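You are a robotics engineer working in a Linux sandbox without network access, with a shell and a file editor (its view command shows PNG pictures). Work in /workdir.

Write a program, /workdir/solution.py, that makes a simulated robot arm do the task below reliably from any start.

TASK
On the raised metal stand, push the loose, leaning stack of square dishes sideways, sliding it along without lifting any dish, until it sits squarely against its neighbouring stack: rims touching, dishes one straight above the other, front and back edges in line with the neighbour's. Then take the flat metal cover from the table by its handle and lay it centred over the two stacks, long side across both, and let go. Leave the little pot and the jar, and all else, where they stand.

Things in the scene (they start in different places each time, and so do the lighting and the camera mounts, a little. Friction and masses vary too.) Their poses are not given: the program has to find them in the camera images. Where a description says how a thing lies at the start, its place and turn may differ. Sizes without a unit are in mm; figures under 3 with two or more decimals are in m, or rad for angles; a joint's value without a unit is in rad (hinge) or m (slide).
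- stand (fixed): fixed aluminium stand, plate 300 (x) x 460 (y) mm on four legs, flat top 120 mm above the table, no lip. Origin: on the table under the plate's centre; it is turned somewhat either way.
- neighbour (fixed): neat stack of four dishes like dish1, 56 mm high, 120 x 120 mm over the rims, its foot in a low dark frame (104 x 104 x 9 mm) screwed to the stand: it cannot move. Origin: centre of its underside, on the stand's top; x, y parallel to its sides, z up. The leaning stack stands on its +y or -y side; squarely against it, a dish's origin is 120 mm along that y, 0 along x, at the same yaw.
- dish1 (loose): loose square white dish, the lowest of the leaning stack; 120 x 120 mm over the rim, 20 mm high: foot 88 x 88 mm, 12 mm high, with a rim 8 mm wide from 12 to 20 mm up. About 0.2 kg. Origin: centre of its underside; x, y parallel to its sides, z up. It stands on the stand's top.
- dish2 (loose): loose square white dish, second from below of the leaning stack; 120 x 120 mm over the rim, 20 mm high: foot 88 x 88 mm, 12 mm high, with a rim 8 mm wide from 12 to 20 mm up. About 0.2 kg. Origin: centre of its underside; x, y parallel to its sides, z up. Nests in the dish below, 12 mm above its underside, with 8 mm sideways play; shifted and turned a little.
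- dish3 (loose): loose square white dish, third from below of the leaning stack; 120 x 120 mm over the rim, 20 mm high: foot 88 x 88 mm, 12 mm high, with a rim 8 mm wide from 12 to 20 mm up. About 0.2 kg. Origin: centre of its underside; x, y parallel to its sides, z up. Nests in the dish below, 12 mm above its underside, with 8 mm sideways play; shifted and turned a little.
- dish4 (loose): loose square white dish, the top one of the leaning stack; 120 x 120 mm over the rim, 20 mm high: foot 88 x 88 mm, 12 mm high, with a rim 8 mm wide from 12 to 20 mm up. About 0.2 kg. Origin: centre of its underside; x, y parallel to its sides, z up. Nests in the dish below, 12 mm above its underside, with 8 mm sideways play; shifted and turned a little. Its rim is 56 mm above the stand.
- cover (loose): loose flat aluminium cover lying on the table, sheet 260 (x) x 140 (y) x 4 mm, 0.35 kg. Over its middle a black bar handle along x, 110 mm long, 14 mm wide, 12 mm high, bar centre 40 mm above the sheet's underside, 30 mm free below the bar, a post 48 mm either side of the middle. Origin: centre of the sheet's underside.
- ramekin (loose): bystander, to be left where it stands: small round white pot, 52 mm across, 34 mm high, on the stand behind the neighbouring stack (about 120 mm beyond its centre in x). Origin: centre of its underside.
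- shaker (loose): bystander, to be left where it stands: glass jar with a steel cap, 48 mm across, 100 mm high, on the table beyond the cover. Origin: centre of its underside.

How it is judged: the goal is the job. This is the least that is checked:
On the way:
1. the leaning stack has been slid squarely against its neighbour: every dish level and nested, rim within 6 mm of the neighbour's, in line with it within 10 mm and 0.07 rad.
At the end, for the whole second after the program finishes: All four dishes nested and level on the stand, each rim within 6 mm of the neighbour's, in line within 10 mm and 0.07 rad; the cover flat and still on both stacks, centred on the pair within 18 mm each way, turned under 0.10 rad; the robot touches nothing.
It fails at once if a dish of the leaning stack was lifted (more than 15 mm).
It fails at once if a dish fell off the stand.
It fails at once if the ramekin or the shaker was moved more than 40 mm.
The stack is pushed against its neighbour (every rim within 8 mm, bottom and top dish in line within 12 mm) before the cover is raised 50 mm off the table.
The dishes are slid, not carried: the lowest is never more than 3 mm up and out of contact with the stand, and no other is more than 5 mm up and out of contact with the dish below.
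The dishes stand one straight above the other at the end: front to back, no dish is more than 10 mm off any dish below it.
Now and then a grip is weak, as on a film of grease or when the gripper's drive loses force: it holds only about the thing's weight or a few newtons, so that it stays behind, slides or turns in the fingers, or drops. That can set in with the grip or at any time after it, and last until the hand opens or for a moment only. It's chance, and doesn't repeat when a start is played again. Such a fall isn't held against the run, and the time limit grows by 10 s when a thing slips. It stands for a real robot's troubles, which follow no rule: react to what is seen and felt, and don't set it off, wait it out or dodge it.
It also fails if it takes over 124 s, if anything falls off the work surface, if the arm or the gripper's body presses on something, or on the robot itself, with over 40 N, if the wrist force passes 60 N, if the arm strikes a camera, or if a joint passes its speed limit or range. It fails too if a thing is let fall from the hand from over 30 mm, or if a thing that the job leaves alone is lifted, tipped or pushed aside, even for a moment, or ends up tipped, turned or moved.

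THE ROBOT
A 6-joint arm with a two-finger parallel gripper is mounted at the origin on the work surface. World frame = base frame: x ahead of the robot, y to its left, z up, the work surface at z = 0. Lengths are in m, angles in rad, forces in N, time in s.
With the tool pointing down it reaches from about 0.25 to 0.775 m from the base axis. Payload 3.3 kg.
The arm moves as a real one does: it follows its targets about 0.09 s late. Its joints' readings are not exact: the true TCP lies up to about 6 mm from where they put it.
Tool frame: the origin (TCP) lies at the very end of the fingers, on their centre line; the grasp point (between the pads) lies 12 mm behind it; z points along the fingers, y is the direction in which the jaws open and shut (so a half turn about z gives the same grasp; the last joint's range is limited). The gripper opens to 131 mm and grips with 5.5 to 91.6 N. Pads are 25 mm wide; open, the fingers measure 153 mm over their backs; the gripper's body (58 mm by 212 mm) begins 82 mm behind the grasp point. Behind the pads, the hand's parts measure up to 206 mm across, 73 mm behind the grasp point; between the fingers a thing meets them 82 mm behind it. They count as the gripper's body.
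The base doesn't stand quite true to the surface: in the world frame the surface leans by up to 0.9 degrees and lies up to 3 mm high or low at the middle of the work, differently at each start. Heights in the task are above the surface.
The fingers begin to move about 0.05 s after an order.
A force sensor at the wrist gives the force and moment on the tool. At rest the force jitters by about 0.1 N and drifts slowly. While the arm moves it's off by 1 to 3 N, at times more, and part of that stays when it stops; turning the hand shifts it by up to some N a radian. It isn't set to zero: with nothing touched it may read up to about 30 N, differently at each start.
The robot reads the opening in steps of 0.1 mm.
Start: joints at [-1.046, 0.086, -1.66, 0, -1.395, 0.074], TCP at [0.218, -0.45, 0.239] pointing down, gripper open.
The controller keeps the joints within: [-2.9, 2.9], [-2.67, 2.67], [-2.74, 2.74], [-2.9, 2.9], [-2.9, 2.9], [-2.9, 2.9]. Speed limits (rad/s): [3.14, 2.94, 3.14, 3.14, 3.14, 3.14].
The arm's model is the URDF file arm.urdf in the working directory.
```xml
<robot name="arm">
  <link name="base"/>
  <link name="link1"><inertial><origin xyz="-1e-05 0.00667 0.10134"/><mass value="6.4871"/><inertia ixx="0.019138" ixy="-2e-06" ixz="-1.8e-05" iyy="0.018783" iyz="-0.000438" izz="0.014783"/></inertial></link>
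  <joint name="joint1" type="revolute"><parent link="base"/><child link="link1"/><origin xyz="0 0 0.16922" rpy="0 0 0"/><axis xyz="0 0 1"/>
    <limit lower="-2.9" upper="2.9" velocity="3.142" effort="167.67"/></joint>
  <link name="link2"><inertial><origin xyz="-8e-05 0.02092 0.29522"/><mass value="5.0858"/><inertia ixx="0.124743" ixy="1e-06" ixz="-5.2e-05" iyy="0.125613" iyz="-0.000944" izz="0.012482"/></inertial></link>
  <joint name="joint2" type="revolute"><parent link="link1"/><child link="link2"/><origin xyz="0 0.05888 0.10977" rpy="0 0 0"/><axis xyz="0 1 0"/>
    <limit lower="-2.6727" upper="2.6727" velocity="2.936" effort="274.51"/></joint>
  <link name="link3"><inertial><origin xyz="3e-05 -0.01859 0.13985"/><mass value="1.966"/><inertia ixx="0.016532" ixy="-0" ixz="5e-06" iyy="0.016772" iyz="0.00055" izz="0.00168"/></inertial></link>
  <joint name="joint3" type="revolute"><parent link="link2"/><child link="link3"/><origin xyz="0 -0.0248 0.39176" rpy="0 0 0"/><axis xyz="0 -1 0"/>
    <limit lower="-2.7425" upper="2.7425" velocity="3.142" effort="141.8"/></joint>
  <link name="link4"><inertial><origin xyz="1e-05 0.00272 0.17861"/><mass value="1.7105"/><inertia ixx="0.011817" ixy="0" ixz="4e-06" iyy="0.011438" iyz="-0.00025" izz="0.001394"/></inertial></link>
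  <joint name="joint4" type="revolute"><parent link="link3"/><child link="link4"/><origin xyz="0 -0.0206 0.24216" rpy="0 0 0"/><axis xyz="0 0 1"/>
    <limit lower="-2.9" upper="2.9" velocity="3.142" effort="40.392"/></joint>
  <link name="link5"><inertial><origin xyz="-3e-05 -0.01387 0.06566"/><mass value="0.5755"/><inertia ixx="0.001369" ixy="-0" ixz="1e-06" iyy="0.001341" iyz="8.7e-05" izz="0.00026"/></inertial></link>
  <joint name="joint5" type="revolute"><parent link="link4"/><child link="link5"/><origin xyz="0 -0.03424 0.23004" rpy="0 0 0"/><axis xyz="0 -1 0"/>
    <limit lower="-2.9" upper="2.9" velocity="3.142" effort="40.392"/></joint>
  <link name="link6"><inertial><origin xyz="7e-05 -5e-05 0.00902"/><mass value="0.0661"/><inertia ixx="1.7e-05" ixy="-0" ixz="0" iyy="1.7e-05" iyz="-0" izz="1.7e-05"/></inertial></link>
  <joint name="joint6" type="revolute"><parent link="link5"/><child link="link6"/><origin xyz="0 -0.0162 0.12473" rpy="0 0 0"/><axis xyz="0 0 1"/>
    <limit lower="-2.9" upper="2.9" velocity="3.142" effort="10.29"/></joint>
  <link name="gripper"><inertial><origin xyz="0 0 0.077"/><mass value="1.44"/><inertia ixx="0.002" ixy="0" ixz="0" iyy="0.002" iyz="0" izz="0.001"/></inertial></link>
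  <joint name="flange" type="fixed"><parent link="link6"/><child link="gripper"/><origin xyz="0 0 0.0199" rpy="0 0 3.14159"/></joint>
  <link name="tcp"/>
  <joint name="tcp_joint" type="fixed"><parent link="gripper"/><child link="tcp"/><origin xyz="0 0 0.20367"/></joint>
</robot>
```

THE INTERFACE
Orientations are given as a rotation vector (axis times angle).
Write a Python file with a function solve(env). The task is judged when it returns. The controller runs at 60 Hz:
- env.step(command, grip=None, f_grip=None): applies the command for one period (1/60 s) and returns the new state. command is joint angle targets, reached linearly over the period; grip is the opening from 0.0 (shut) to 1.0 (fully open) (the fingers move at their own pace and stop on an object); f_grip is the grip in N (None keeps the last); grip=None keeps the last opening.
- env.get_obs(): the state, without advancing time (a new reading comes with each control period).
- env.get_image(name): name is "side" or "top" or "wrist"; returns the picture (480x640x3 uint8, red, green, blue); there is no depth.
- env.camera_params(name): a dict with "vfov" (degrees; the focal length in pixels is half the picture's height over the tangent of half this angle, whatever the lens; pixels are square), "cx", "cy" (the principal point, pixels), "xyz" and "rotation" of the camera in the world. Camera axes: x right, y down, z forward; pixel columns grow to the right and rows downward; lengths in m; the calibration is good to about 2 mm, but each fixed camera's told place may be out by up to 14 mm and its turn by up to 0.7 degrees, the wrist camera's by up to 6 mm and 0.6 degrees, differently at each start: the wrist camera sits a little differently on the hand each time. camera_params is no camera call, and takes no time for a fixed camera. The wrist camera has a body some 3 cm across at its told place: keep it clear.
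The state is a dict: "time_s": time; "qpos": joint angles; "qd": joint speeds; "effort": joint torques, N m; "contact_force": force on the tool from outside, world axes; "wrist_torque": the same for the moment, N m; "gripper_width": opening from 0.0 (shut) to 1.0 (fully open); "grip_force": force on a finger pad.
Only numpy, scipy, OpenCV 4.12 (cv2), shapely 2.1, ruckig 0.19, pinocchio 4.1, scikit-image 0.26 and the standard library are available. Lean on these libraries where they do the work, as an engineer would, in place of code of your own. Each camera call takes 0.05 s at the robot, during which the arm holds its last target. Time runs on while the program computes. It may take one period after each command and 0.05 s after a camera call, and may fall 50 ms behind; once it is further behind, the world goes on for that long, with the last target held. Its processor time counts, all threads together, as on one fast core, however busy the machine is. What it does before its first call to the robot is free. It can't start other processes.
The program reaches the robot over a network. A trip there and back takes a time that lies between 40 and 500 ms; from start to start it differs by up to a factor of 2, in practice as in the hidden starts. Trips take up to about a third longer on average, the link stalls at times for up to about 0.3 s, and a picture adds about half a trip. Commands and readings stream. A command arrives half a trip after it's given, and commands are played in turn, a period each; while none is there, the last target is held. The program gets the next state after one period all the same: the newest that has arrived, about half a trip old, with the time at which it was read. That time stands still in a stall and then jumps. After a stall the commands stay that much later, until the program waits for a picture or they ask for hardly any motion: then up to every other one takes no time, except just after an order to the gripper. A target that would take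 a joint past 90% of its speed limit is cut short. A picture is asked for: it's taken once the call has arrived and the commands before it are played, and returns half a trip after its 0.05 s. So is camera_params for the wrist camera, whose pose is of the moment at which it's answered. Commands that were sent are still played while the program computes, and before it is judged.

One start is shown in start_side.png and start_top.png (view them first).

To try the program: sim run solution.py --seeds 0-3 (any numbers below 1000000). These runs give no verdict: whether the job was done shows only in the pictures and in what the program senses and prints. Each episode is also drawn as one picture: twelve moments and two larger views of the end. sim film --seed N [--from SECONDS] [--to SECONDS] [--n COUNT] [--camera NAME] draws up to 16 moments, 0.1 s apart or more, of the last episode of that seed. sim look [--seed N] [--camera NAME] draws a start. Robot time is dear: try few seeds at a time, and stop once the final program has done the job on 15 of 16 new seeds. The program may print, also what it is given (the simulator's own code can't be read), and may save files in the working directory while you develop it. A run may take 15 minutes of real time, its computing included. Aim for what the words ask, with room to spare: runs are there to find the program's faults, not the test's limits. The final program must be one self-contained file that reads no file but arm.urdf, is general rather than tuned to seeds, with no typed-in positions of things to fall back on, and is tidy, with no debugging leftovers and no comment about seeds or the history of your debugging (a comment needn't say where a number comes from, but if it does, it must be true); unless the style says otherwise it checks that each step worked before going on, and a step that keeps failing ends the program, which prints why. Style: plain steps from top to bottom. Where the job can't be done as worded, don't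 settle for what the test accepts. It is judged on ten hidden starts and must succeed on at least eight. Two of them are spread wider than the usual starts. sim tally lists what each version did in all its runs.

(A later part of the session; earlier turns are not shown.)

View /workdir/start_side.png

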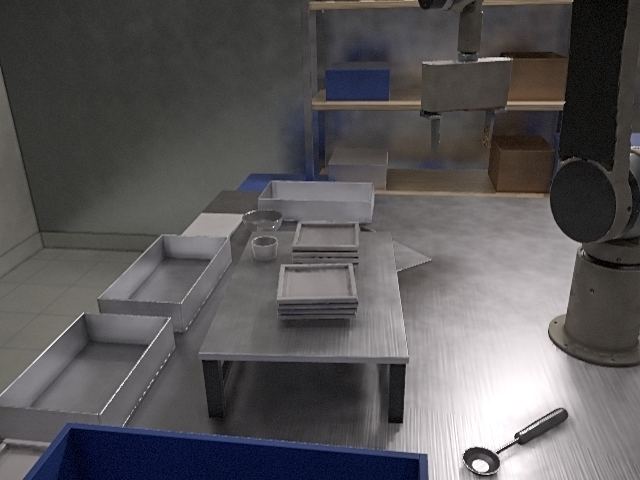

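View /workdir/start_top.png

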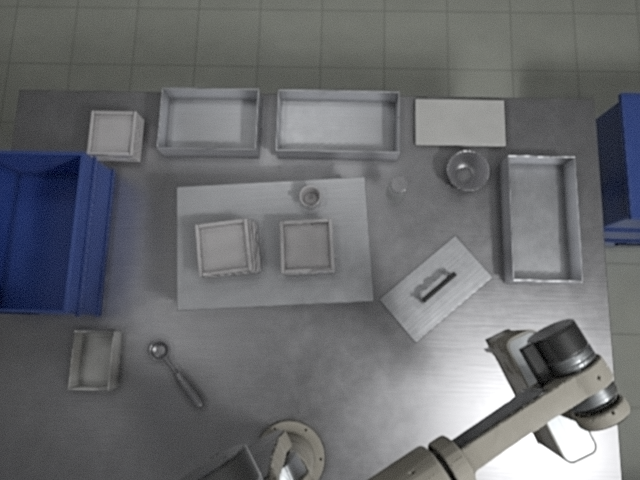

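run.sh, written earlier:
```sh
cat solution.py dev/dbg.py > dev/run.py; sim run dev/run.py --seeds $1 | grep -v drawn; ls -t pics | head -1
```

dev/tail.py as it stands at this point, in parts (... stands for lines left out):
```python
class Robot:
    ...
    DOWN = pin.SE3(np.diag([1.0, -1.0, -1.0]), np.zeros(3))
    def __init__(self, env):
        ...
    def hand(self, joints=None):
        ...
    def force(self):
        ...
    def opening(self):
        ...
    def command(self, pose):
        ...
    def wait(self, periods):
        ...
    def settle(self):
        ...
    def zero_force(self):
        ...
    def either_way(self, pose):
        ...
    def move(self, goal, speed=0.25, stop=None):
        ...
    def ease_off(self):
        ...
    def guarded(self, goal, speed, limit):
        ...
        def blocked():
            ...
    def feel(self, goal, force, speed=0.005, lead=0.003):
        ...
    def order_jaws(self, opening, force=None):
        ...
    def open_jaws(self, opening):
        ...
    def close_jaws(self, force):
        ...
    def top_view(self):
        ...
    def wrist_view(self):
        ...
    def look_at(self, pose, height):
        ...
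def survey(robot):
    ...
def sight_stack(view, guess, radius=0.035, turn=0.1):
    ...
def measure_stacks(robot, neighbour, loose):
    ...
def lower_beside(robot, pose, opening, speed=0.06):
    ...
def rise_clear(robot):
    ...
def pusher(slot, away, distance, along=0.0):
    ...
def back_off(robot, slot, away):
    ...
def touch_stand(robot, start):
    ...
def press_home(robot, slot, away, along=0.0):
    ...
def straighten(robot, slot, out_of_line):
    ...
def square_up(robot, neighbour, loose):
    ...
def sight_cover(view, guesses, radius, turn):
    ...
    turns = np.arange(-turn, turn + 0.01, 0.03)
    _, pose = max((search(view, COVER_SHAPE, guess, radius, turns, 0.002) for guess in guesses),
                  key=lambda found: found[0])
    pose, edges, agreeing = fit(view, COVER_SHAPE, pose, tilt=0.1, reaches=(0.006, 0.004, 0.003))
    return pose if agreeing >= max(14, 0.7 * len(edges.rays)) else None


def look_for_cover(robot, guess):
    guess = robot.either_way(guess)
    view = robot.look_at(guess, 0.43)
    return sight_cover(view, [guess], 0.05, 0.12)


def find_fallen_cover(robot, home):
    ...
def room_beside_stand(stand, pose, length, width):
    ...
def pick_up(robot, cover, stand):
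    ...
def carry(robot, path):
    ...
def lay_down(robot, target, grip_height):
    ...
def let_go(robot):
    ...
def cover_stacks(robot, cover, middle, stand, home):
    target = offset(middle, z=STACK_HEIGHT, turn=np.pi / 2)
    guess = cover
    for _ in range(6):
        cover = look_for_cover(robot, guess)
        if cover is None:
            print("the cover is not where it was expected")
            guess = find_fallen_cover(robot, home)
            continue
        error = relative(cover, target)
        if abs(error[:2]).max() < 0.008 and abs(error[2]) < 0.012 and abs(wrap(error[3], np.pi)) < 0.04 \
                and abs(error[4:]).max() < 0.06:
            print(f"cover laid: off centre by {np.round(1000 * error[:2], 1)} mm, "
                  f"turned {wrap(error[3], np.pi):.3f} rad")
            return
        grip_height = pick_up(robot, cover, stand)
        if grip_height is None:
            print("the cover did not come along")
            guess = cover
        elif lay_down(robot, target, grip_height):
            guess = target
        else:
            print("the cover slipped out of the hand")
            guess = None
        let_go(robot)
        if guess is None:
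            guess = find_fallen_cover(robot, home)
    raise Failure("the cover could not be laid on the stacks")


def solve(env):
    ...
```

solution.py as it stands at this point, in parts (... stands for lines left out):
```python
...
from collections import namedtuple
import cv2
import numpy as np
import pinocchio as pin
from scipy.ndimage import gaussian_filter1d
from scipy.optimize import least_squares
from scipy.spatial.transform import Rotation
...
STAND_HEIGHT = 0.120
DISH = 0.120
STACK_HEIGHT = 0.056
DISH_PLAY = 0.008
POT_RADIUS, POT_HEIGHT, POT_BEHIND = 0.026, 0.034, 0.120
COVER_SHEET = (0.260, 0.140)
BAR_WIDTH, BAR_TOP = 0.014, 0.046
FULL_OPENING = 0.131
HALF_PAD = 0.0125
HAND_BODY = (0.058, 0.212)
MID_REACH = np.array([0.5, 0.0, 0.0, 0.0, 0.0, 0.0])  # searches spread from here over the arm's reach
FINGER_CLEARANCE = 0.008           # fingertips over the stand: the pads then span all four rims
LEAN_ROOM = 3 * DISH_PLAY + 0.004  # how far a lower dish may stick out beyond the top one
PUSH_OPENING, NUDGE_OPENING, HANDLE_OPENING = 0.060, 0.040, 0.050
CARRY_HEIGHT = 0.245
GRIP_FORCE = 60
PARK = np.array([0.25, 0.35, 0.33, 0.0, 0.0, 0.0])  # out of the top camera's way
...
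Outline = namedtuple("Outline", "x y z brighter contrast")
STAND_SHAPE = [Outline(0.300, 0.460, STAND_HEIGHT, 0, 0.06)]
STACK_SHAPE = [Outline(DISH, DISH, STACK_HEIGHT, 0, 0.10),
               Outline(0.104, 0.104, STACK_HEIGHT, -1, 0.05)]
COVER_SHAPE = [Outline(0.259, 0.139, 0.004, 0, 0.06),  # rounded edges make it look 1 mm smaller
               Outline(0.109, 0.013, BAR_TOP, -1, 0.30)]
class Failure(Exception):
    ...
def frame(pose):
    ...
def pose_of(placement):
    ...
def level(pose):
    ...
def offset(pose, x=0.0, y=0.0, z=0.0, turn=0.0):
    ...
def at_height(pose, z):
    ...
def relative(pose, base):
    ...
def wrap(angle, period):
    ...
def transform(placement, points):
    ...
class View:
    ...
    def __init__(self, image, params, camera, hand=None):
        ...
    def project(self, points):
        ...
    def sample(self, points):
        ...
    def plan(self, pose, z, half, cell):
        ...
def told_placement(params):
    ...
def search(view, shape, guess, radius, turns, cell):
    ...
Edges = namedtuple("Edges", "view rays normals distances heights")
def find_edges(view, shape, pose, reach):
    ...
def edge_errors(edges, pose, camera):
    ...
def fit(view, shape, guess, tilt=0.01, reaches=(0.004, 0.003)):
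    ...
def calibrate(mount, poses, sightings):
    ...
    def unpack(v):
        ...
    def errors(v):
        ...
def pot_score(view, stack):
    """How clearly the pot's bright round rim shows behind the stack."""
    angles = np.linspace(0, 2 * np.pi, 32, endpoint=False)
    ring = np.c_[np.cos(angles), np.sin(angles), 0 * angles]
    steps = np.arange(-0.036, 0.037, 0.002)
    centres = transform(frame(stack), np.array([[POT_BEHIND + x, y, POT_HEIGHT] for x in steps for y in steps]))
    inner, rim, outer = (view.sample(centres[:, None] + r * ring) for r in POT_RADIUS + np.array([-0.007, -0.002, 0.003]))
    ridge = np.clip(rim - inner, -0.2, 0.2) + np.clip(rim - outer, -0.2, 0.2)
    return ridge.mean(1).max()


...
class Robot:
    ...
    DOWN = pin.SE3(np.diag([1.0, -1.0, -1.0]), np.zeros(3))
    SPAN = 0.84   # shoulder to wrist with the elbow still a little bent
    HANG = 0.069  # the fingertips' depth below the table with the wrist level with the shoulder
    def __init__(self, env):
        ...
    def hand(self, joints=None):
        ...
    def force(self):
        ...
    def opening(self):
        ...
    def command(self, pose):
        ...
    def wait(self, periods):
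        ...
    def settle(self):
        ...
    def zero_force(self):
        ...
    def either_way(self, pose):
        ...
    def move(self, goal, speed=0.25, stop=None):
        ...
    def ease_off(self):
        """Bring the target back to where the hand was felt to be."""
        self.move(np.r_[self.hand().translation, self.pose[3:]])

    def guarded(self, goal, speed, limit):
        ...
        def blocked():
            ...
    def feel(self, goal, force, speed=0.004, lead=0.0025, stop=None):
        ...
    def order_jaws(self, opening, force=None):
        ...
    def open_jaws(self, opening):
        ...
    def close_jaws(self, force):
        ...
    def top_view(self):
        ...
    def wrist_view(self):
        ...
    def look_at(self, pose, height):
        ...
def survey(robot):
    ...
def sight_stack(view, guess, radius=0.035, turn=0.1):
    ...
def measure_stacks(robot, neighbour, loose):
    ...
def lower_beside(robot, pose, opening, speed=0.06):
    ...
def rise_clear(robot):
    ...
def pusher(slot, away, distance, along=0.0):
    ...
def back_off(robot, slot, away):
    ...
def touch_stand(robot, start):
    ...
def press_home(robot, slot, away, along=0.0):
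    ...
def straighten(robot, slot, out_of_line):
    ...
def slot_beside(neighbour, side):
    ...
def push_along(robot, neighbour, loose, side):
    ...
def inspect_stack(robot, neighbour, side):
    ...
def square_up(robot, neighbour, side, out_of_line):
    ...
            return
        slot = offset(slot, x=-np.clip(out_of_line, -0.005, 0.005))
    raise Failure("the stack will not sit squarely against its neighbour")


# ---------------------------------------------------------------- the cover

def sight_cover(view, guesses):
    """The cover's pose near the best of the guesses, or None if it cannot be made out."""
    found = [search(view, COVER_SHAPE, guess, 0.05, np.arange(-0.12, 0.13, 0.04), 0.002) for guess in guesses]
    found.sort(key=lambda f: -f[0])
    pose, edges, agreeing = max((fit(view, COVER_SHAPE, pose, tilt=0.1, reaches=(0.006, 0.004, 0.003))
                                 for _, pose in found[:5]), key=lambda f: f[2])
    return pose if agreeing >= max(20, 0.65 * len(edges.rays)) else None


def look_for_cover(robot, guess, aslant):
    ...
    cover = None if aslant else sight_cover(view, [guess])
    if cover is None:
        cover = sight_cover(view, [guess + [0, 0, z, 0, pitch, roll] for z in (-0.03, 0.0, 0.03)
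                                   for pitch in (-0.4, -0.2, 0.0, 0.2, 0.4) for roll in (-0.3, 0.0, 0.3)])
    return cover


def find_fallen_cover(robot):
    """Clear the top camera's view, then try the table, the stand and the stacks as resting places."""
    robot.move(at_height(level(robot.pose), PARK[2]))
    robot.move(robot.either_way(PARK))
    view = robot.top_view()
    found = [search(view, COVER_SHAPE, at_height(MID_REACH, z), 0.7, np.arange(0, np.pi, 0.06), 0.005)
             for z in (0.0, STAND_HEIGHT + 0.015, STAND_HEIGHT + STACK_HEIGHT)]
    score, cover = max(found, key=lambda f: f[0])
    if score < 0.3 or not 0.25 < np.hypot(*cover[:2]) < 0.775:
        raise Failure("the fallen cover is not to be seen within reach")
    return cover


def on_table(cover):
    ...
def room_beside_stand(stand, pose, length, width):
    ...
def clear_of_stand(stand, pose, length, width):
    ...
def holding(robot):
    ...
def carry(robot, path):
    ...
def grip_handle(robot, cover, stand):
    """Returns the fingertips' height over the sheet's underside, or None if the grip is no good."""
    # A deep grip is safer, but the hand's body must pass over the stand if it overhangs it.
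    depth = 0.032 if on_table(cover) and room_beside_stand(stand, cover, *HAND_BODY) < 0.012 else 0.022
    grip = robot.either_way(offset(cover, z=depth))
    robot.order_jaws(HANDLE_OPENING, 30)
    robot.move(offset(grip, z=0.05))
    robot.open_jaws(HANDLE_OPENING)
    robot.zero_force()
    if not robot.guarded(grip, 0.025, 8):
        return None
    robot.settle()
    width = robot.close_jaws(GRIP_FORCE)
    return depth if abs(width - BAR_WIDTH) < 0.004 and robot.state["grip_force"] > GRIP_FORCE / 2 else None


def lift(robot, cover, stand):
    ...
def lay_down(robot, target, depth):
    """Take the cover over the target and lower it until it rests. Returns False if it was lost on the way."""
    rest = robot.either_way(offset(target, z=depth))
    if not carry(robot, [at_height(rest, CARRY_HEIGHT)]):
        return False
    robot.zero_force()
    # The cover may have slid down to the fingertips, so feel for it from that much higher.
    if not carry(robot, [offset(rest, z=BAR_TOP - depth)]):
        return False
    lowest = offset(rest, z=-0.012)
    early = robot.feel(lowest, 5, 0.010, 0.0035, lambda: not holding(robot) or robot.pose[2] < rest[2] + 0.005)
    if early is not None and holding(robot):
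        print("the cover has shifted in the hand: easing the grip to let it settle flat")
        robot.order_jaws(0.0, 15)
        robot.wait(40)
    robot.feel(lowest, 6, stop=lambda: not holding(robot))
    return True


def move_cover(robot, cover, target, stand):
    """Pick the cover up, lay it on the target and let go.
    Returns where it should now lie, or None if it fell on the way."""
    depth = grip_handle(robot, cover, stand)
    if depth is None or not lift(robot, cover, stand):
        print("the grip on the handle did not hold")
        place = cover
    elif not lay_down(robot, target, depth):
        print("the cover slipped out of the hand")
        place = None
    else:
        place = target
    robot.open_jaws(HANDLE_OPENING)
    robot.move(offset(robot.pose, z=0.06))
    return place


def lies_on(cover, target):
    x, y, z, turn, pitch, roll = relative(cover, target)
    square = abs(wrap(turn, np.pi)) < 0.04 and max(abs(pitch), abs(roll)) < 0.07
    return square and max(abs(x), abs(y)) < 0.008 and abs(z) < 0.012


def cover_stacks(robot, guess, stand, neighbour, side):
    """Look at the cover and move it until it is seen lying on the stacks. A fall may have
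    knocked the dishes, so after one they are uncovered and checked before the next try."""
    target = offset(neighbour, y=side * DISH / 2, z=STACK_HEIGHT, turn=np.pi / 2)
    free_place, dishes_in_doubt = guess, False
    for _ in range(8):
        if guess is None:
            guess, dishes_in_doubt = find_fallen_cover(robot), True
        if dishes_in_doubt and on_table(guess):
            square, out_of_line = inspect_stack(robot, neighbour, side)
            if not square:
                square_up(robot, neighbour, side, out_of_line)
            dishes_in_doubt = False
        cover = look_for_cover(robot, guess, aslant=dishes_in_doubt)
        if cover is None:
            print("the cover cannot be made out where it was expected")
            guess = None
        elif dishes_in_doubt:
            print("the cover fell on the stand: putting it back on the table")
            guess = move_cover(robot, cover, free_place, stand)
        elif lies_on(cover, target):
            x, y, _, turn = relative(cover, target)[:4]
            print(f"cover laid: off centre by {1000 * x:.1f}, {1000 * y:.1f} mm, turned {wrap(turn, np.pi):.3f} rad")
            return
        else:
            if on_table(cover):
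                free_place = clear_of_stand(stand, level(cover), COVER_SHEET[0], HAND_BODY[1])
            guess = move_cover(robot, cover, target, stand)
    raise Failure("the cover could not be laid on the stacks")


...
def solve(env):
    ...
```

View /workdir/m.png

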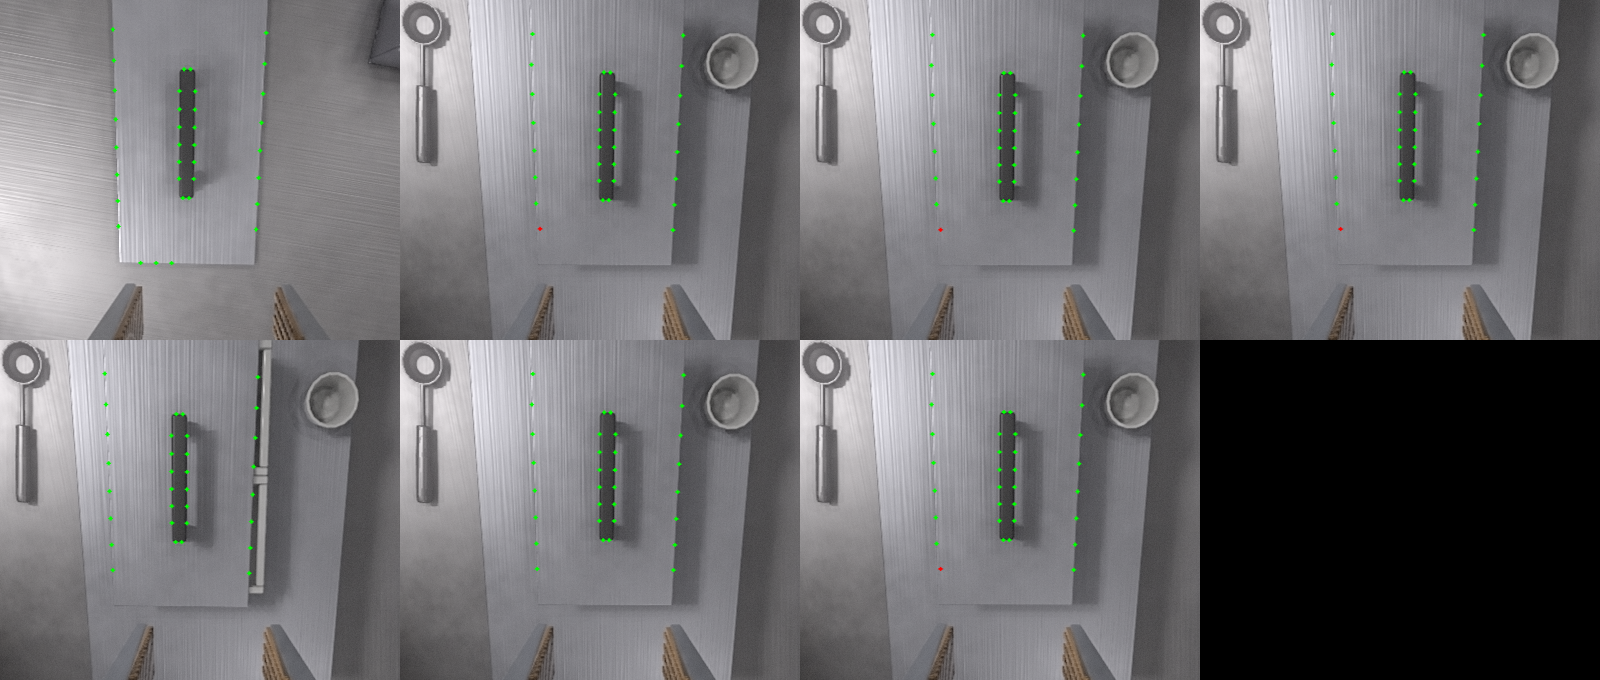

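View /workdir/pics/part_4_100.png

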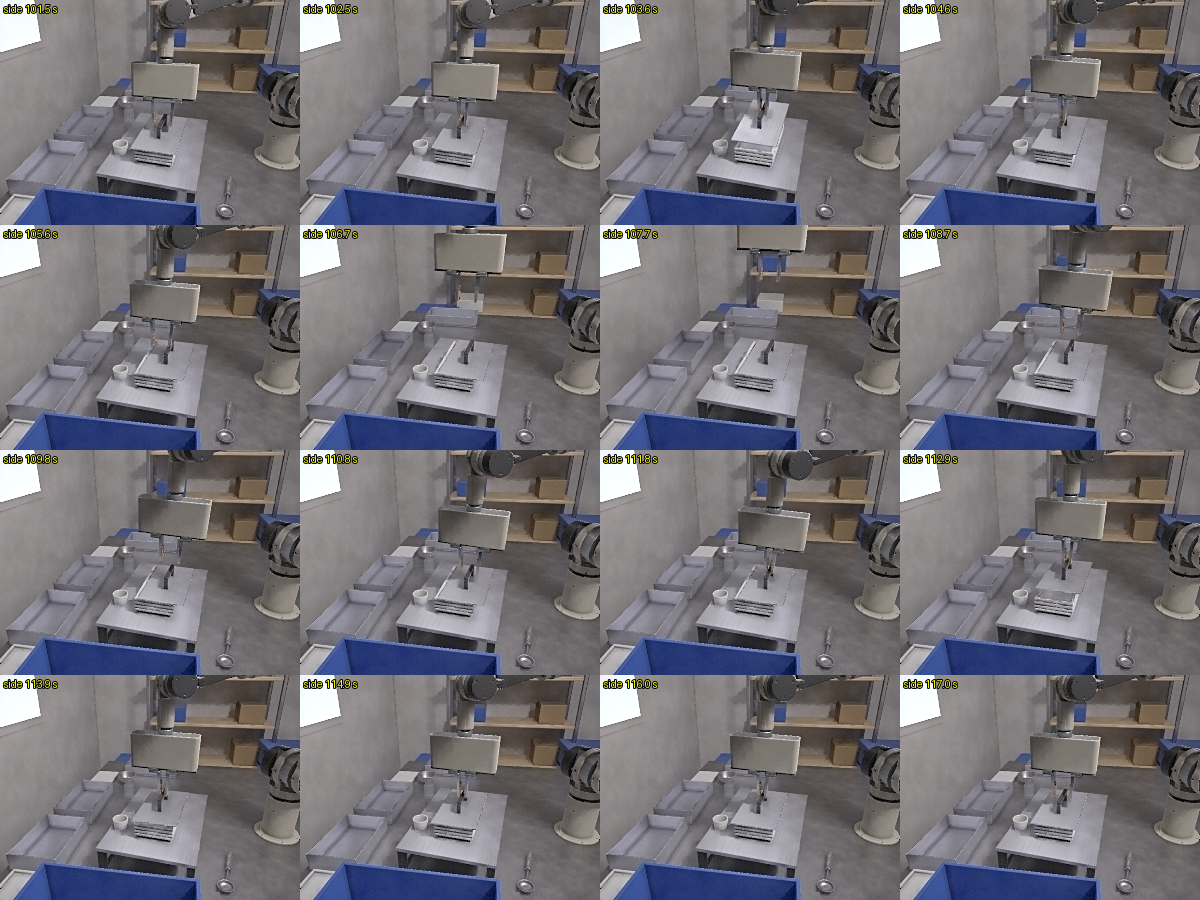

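```bash
cd /workdir; python3 - <<'E'
s=open('solution.py').read()
def rep(a,b):
    global s
    assert s.count(a)==1,a
    s=s.replace(a,b)
def block(a,b,new):
    global s
    s=s[:s.index(a)]+new+s[s.index(b):]
block("def sight_cover","def find_fallen_cover",'''def sight_cover(view, guesses, tilt):
    """The cover's pose near the best of the guesses, and the share of its edge points that agree."""
    found = [search(view, COVER_SHAPE, guess, 0.05, np.arange(-0.12, 0.13, 0.04), 0.002) for guess in guesses]
    found.sort(key=lambda f: -f[0])
    pose, edges, agreeing = max((fit(view, COVER_SHAPE, pose, tilt, reaches=(0.006, 0.004, 0.003))
                                 for _, pose in found[:5]), key=lambda f: f[2])
    return pose, agreeing / max(len(edges.rays), 28)


def look_for_cover(robot, guess):
    """The cover's pose from close by, or None. Its edges are faint against the stand, so it is
    taken to lie flat unless a slant, as after a fall on the dishes, fits clearly better."""
    guess = robot.either_way(level(guess))
    view = robot.look_at(guess, 0.43)
    flat, flat_share = sight_cover(view, [guess], tilt=0.001)
    if flat_share < 0.8:
        slants = [guess + [0, 0, z, 0, pitch, roll] for z in (-0.03, 0.0, 0.03)
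                  for pitch in (-0.4, -0.2, 0.0, 0.2, 0.4) for roll in (-0.3, 0.0, 0.3)]
        slanted, share = sight_cover(view, slants, tilt=0.1)
        if share > max(0.8, flat_share + 0.2):
            return slanted
    return flat if flat_share > 0.6 else None


''')
rep("look_for_cover(robot, guess, aslant=dishes_in_doubt)","look_for_cover(robot, guess)")
rep('''    robot.open_jaws(HANDLE_OPENING)
    robot.move(offset(robot.pose, z=0.06))
''','''    # Fingers that shut on nothing may be beside the handle, so they rise without opening.
    if holding(robot):
        robot.open_jaws(HANDLE_OPENING)
    robot.move(offset(robot.pose, z=0.06))
''')
rep("[offset(rest, z=BAR_TOP - depth)]","[offset(rest, z=BAR_TOP - depth + 0.002)]")
rep('''    robot.feel(lowest, 6, stop=lambda: not holding(robot))
''','''    robot.feel(lowest, 6, stop=lambda: not holding(robot))
    if not holding(robot):
        print("the cover slipped out just above its place")
''')
rep("abs(z) < 0.012","abs(z) < 0.010")
rep('''    inner, rim, outer = (view.sample(centres[:, None] + r * ring) for r in POT_RADIUS + np.array([-0.007, -0.002, 0.003]))''','''    inner, rim, outer = (view.sample(centres[:, None] + (POT_RADIUS + r) * ring) for r in (-0.007, -0.002, 0.003))''')
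rep('''        self.move(np.r_[self.hand().translation''','''        self.move(np.r_[self.hand().translation''')
open('solution.py','w').write(s)
E
sim run solution.py --seeds 100,200-206 | grep -v drawn
```

```text
seed 100: ran (68.63 s, 0.49 s of it while the program computed)
  peaks (forces smoothed over 0.04 s; joint_speed as a share of its limit): {'wrist_N': 19.74, 'joint_speed': 0.53}
  printed:
    stack pushed to -0.8 mm from its neighbour
    stack 119.8 mm front to back, pressed to -0.7 mm from its neighbour
    top dish: gap -0.4 mm, out of line 0.1 mm, turned 0.002 rad
    cover laid: off centre by -0.0, 0.4 mm, turned -0.010 rad
seed 200: ran (68.29 s, 0.39 s of it while the program computed)
  peaks (forces smoothed over 0.04 s; joint_speed as a share of its limit): {'wrist_N': 21.78, 'joint_speed': 0.53}
  printed:
    stack pushed to 0.2 mm from its neighbour
    stack 119.8 mm front to back, pressed to 0.1 mm from its neighbour
    top dish: gap -0.3 mm, out of line 0.5 mm, turned -0.003 rad
    cover laid: off centre by -0.0, 0.6 mm, turned -0.005 rad
seed 201: ran (67.63 s, 0.72 s of it while the program computed)
  peaks (forces smoothed over 0.04 s; joint_speed as a share of its limit): {'wrist_N': 18.46, 'joint_speed': 0.53}
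  printed:
    stack pushed to -0.6 mm from its neighbour
    stack 119.8 mm front to back, pressed to -0.3 mm from its neighbour
    top dish: gap 0.1 mm, out of line -0.0 mm, turned -0.005 rad
    cover laid: off centre by -0.9, -0.3 mm, turned -0.012 rad
seed 202: ran (73.65 s, 0.59 s of it while the program computed)
  peaks (forces smoothed over 0.04 s; joint_speed as a share of its limit): {'wrist_N': 17.78, 'joint_speed': 0.53}
  printed:
    stack pushed to 0.1 mm from its neighbour
    stack 119.8 mm front to back, pressed to 0.2 mm from its neighbour
    top dish: gap -0.5 mm, out of line -0.5 mm, turned 0.007 rad
    the grip on the handle did not hold
    cover laid: off centre by -0.9, 0.3 mm, turned -0.001 rad
seed 203: ran (79.95 s, 0.69 s of it while the program computed)
  peaks (forces smoothed over 0.04 s; joint_speed as a share of its limit): {'wrist_N': 28.22, 'joint_speed': 0.53}
  printed:
    stack pushed to -0.8 mm from its neighbour
    stack 119.8 mm front to back, pressed to -0.7 mm from its neighbour
    top dish: gap -0.6 mm, out of line -0.5 mm, turned -0.006 rad
    the grip on the handle did not hold
    cover laid: off centre by -2.6, -0.9 mm, turned -0.006 rad
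seed 204: ran (69.23 s, 0.46 s of it while the program computed)
  peaks (forces smoothed over 0.04 s; joint_speed as a share of its limit): {'wrist_N': 19.66, 'joint_speed': 0.53}
  printed:
    stack pushed to 0.7 mm from its neighbour
    stack 119.8 mm front to back, pressed to 0.9 mm from its neighbour
    top dish: gap -0.3 mm, out of line 1.2 mm, turned 0.006 rad
    cover laid: off centre by -0.5, -0.7 mm, turned -0.006 rad
seed 205: ran (68.68 s, 0.62 s of it while the program computed)
  peaks (forces smoothed over 0.04 s; joint_speed as a share of its limit): {'wrist_N': 19.69, 'joint_speed': 0.53}
  printed:
    stack pushed to -0.2 mm from its neighbour
    stack 119.8 mm front to back, pressed to -0.1 mm from its neighbour
    top dish: gap 0.0 mm, out of line -0.5 mm, turned -0.003 rad
    cover laid: off centre by -1.2, -1.7 mm, turned -0.005 rad
seed 206: ran (79.7 s, 0.41 s of it while the program computed)
  peaks (forces smoothed over 0.04 s; joint_speed as a share of its limit): {'wrist_N': 19.68, 'joint_speed': 0.54}
  printed:
    stack pushed to 0.4 mm from its neighbour
    stack 119.8 mm front to back, pressed to 0.5 mm from its neighbour
    top dish: gap -0.4 mm, out of line -1.3 mm, turned -0.001 rad
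    the grip on the handle did not hold
    cover laid: off centre by -0.1, 0.3 mm, turned -0.001 rad
8 run
```

```bash
cd /workdir; sim film --seed 203 --from 52 --to 64 --n 16 --camera wrist; sim film --seed 206 --from 52 --to 64 --n 16 --camera wrist;  sim film --seed 202 --from 52 --to 60 --n 16 --camera wrist; sim film --seed 205 --from 18 --to 46 --n 16; python3 -c "
import cv2,glob,numpy as np
F=[sorted(glob.glob(f'pics/part_*_{s}.png'))[-1] for s in (203,206,202,205)]
I=[cv2.imread(f) for f in F];cv2.imwrite('m.png',np.vstack([np.hstack(I[:2]),np.hstack(I[2:])]))"
```

View /workdir/m.png

```text
picture: /workdir/pics/part_5_203.png
picture: /workdir/pics/part_6_206.png
picture: /workdir/pics/part_7_202.png
picture: /workdir/pics/part_8_205.png
```

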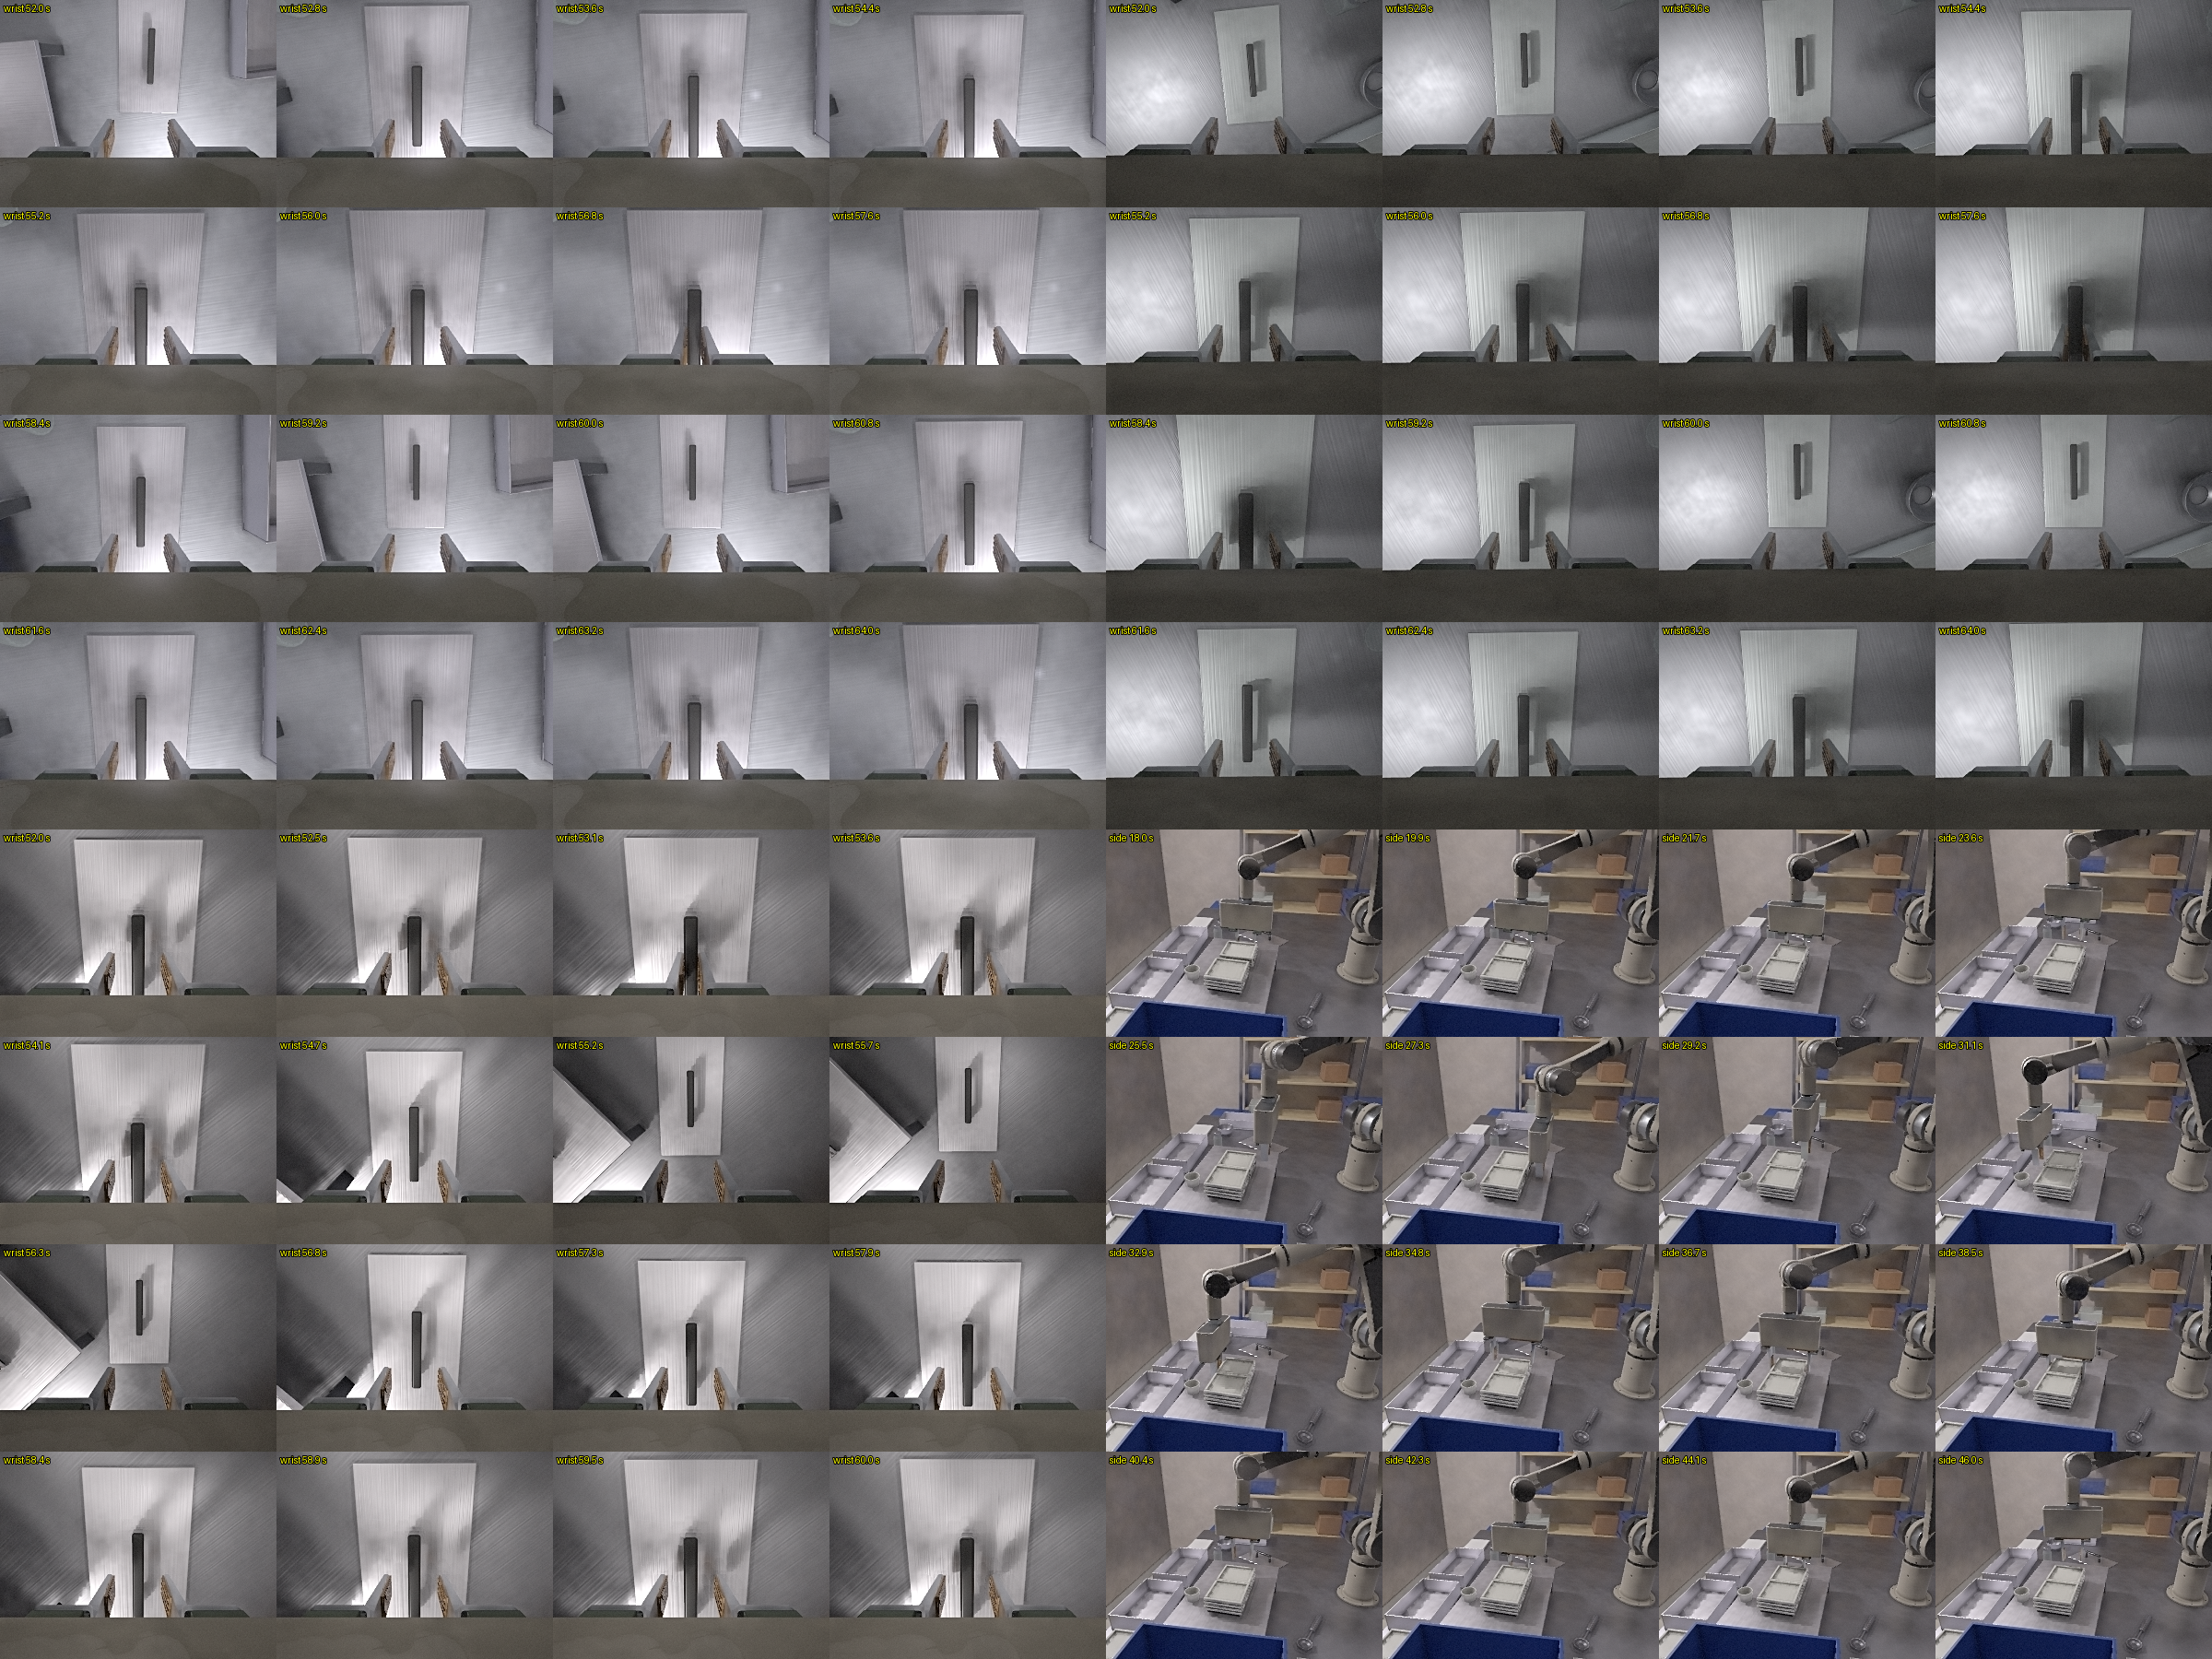

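```bash
cd /workdir; sim run solution.py --seeds 207-215 | grep -v drawn; python3 -c "
import cv2,glob,numpy as np,re
I=[]
for s in range(200,216):
    f=max(glob.glob(f'pics/film_*_{s}.png'),key=lambda f:int(f.split('_')[1]));im=cv2.imread(f)
    a=np.hstack([im[450:675,900:],cv2.resize(im[675:,:600],(300,225),interpolation=cv2.INTER_AREA)]);cv2.putText(a,str(s),(5,220),0,.6,(0,255,255),2);I.append(a)
cv2.imwrite('m.png',np.vstack([np.hstack(I[i:i+4]) for i in range(0,16,4)]))"; sim tally
```

View /workdir/m.png

```text
seed 207: ran (66.56 s, 0.52 s of it while the program computed)
  peaks (forces smoothed over 0.04 s; joint_speed as a share of its limit): {'wrist_N': 18.11, 'joint_speed': 0.54}
  printed:
    stack pushed to 0.3 mm from its neighbour
    stack 119.8 mm front to back, pressed to 0.3 mm from its neighbour
    top dish: gap -0.6 mm, out of line 1.2 mm, turned -0.008 rad
    cover laid: off centre by -2.2, 0.6 mm, turned -0.005 rad
seed 208: ran (69.35 s, 0.55 s of it while the program computed)
  peaks (forces smoothed over 0.04 s; joint_speed as a share of its limit): {'wrist_N': 17.12, 'joint_speed': 0.53}
  printed:
    stack pushed to -0.1 mm from its neighbour
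    stack 119.8 mm front to back, pressed to -0.0 mm from its neighbour
    top dish: gap -0.0 mm, out of line -0.7 mm, turned 0.005 rad
    cover laid: off centre by 1.1, 1.7 mm, turned -0.002 rad
seed 209: ran (67.18 s, 0.54 s of it while the program computed)
  peaks (forces smoothed over 0.04 s; joint_speed as a share of its limit): {'wrist_N': 16.38, 'joint_speed': 0.54}
  printed:
    stack pushed to 0.5 mm from its neighbour
    stack 119.8 mm front to back, pressed to 0.6 mm from its neighbour
    top dish: gap -0.4 mm, out of line -0.1 mm, turned 0.001 rad
    cover laid: off centre by -2.3, -0.0 mm, turned -0.001 rad
seed 210: ran (65.23 s, 0.46 s of it while the program computed)
  peaks (forces smoothed over 0.04 s; joint_speed as a share of its limit): {'wrist_N': 18.09, 'joint_speed': 0.54}
  printed:
    stack pushed to 0.8 mm from its neighbour
    stack 119.8 mm front to back, pressed to 0.9 mm from its neighbour
    top dish: gap -0.7 mm, out of line 0.0 mm, turned 0.002 rad
    cover laid: off centre by -1.9, -0.3 mm, turned -0.001 rad
seed 211: ran (71.64 s, 0.65 s of it while the program computed)
  peaks (forces smoothed over 0.04 s; joint_speed as a share of its limit): {'wrist_N': 19.84, 'joint_speed': 0.53}
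  printed:
    stack pushed to 0.4 mm from its neighbour
    stack 119.8 mm front to back, pressed to 0.3 mm from its neighbour
    top dish: gap -0.3 mm, out of line -1.0 mm, turned 0.001 rad
    cover laid: off centre by 1.0, 0.7 mm, turned 0.002 rad
seed 212: ran (73.47 s, 0.53 s of it while the program computed)
  peaks (forces smoothed over 0.04 s; joint_speed as a share of its limit): {'wrist_N': 20.29, 'joint_speed': 0.52}
  printed:
    stack pushed to 1.0 mm from its neighbour
    stack 119.8 mm front to back, pressed to 1.1 mm from its neighbour
    top dish: gap 0.4 mm, out of line -0.2 mm, turned -0.005 rad
    cover laid: off centre by -0.6, 0.5 mm, turned -0.005 rad
seed 213: ran (69.25 s, 0.59 s of it while the program computed)
  peaks (forces smoothed over 0.04 s; joint_speed as a share of its limit): {'wrist_N': 17.95, 'joint_speed': 0.53}
  printed:
    stack pushed to -0.6 mm from its neighbour
    stack 119.8 mm front to back, pressed to -0.6 mm from its neighbour
    top dish: gap -0.5 mm, out of line -0.4 mm, turned 0.003 rad
    cover laid: off centre by -1.0, -1.1 mm, turned -0.003 rad
seed 214: ran (71.22 s, 0.5 s of it while the program computed)
  peaks (forces smoothed over 0.04 s; joint_speed as a share of its limit): {'wrist_N': 20.57, 'joint_speed': 0.53}
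  printed:
    stack pushed to 0.0 mm from its neighbour
    stack 119.8 mm front to back, pressed to 0.1 mm from its neighbour
    top dish: gap -0.1 mm, out of line 0.2 mm, turned -0.005 rad
    cover laid: off centre by -0.5, 0.4 mm, turned -0.002 rad
seed 215: ran (65.52 s, 0.54 s of it while the program computed)
  peaks (forces smoothed over 0.04 s; joint_speed as a share of its limit): {'wrist_N': 17.83, 'joint_speed': 0.53}
  printed:
    stack pushed to -0.4 mm from its neighbour
    stack 119.8 mm front to back, pressed to -0.3 mm from its neighbour
    top dish: gap -0.2 mm, out of line 0.9 mm, turned 0.006 rad
    cover laid: off centre by -2.4, -0.3 mm, turned -0.009 rad
9 run
version 1, dev/p0.py: 1 runs, on seeds 0; peak wrist force 0 N, highest fall 0 mm, largest shift of a thing to be left alone 0 mm
version 2, dev/p1.py: 6 runs, on seeds 0-5; peak wrist force 4 N, highest fall 0 mm, largest shift of a thing to be left alone 0 mm
version 3, dev/p2.py: 8 runs, on seeds 0-7; peak wrist force 20 N, highest fall 0 mm, largest shift of a thing to be left alone 0 mm
version 4, dev/run.py: 1 runs, on seeds 0; peak wrist force 19 N, highest fall 0 mm, largest shift of a thing to be left alone 0 mm
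version 5, dev/run.py: 6 runs, on seeds 1-6; peak wrist force 31 N, highest fall 0 mm, largest shift of a thing to be left alone 0 mm
version 6, dev/run.py: 3 runs, on seeds 0-1,5; peak wrist force 26 N, highest fall 41 mm, largest shift of a thing to be left alone 0 mm
version 7, dev/run.py: 3 runs, on seeds 0,5-6; peak wrist force 23 N, highest fall 37 mm, largest shift of a thing to be left alone 0 mm
version 8, dev/run.py: 3 runs, on seeds 0-1,6; peak wrist force 23 N, highest fall 31 mm, largest shift of a thing to be left alone 0 mm
version 9, dev/run.py: 2 runs, on seeds 2-3; peak wrist force 25 N, highest fall 2 mm, largest shift of a thing to be left alone 0 mm
version 10, solution.py: 8 runs, on seeds 100-107; peak wrist force 20 N, highest fall 0 mm, largest shift of a thing to be left alone 0 mm
version 11, dev/run.py: 1 runs, on seeds 100; peak wrist force 30 N, highest fall 0 mm, largest shift of a thing to be left alone 0 mm
version 12, solution.py as it stands: 17 runs, on seeds 100,200-215; peak wrist force 28 N, highest fall 0 mm, largest shift of a thing to be left alone 0 mm
```

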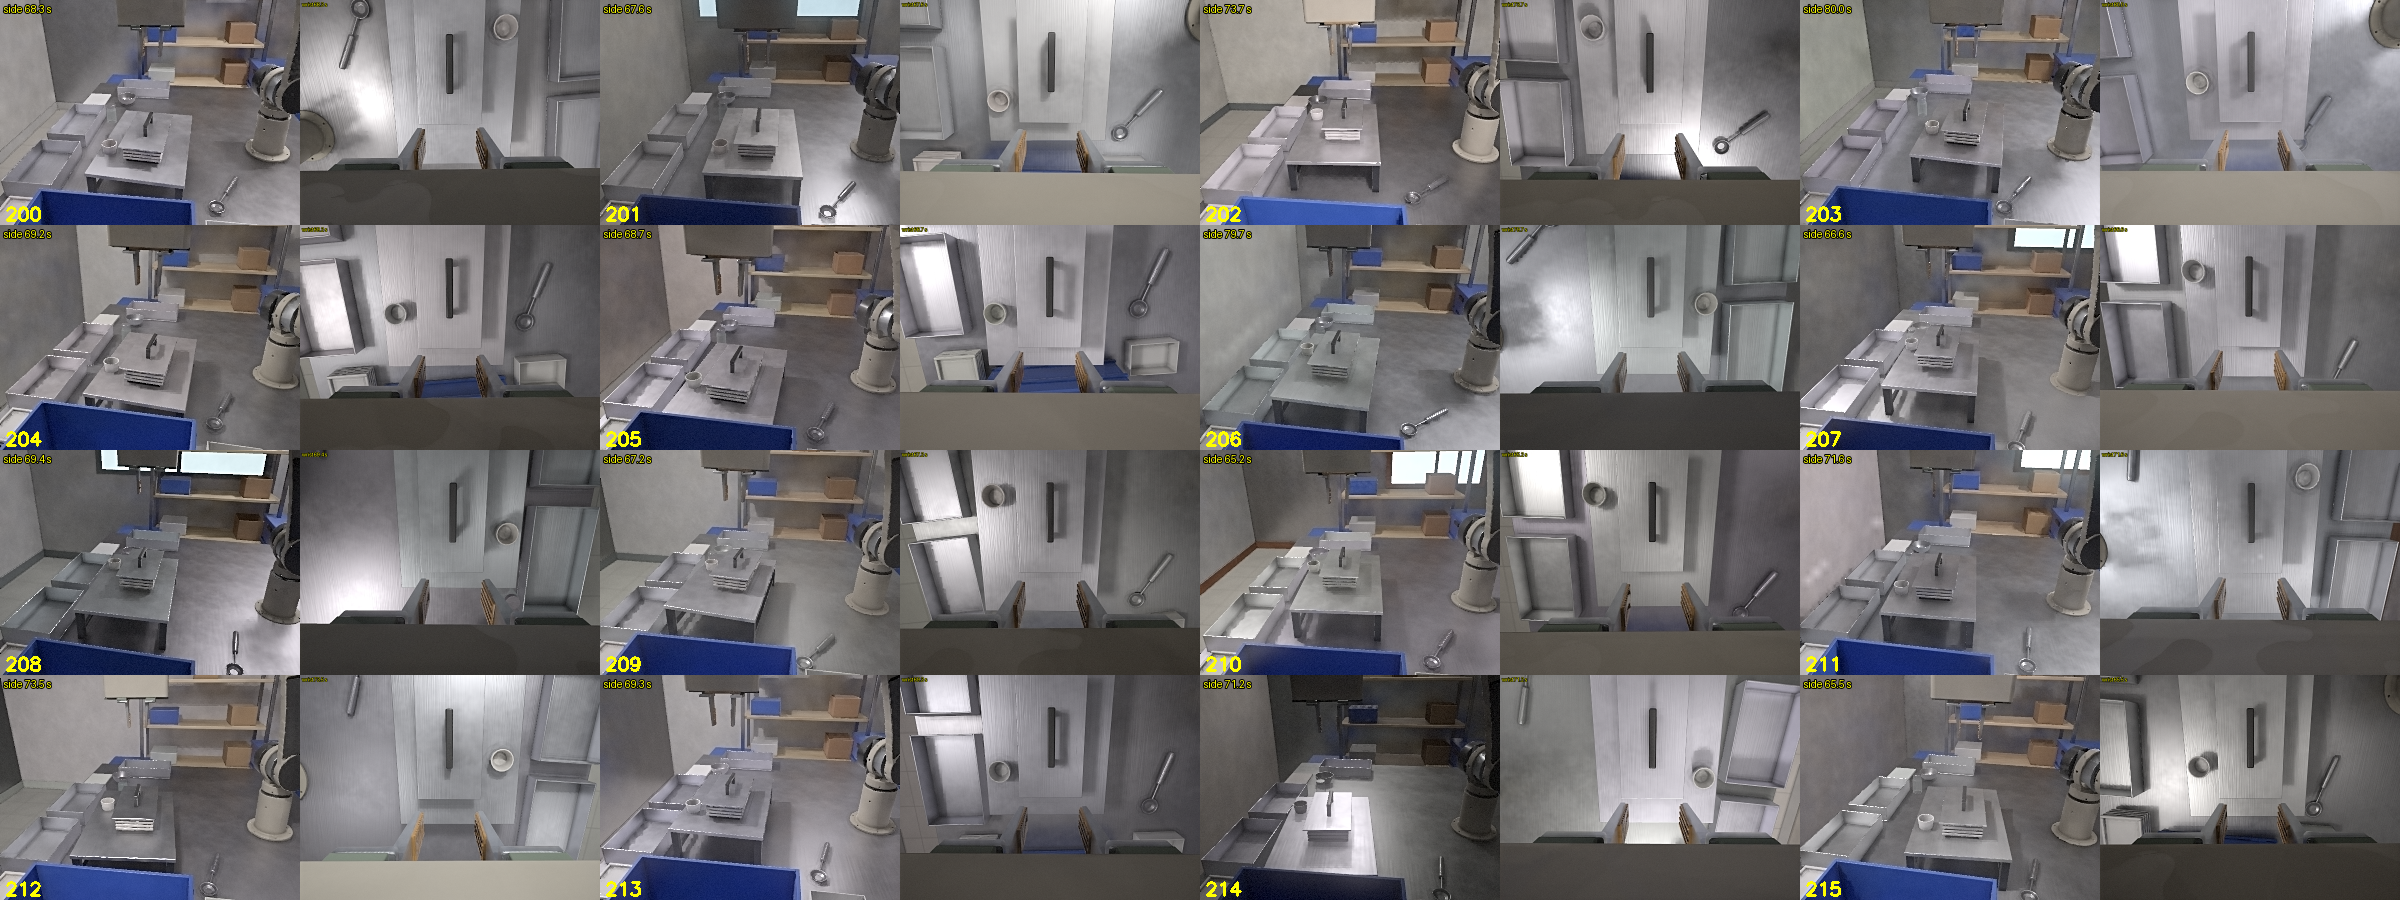

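```bash
cd /workdir; grep -n -i -E "seed|debug|pickle|open\(|imwrite|todo" solution.py; awk 'length>120' solution.py | wc -l; wc -l solution.py; python3 - <<'E'
import ast,re
s=open('solution.py').read();t=ast.parse(s)
n=[x.name for x in ast.walk(t) if isinstance(x,ast.FunctionDef)]+re.findall(r'\b[A-Z][A-Z_]{3,}\b',s)
print('unused:',{k for k in n if len(re.findall(r'\b'+k+r'\b',s))<2})
E
rm -rf data dev run.sh m.png m2.png m3.png __pycache__; ls
```

```text
0
747 solution.py
unused: {'WARP_INVERSE_MAP', 'LOCAL_WORLD_ALIGNED'}
arm.urdf
pics
solution.py
start_side.png
start_top.png
```

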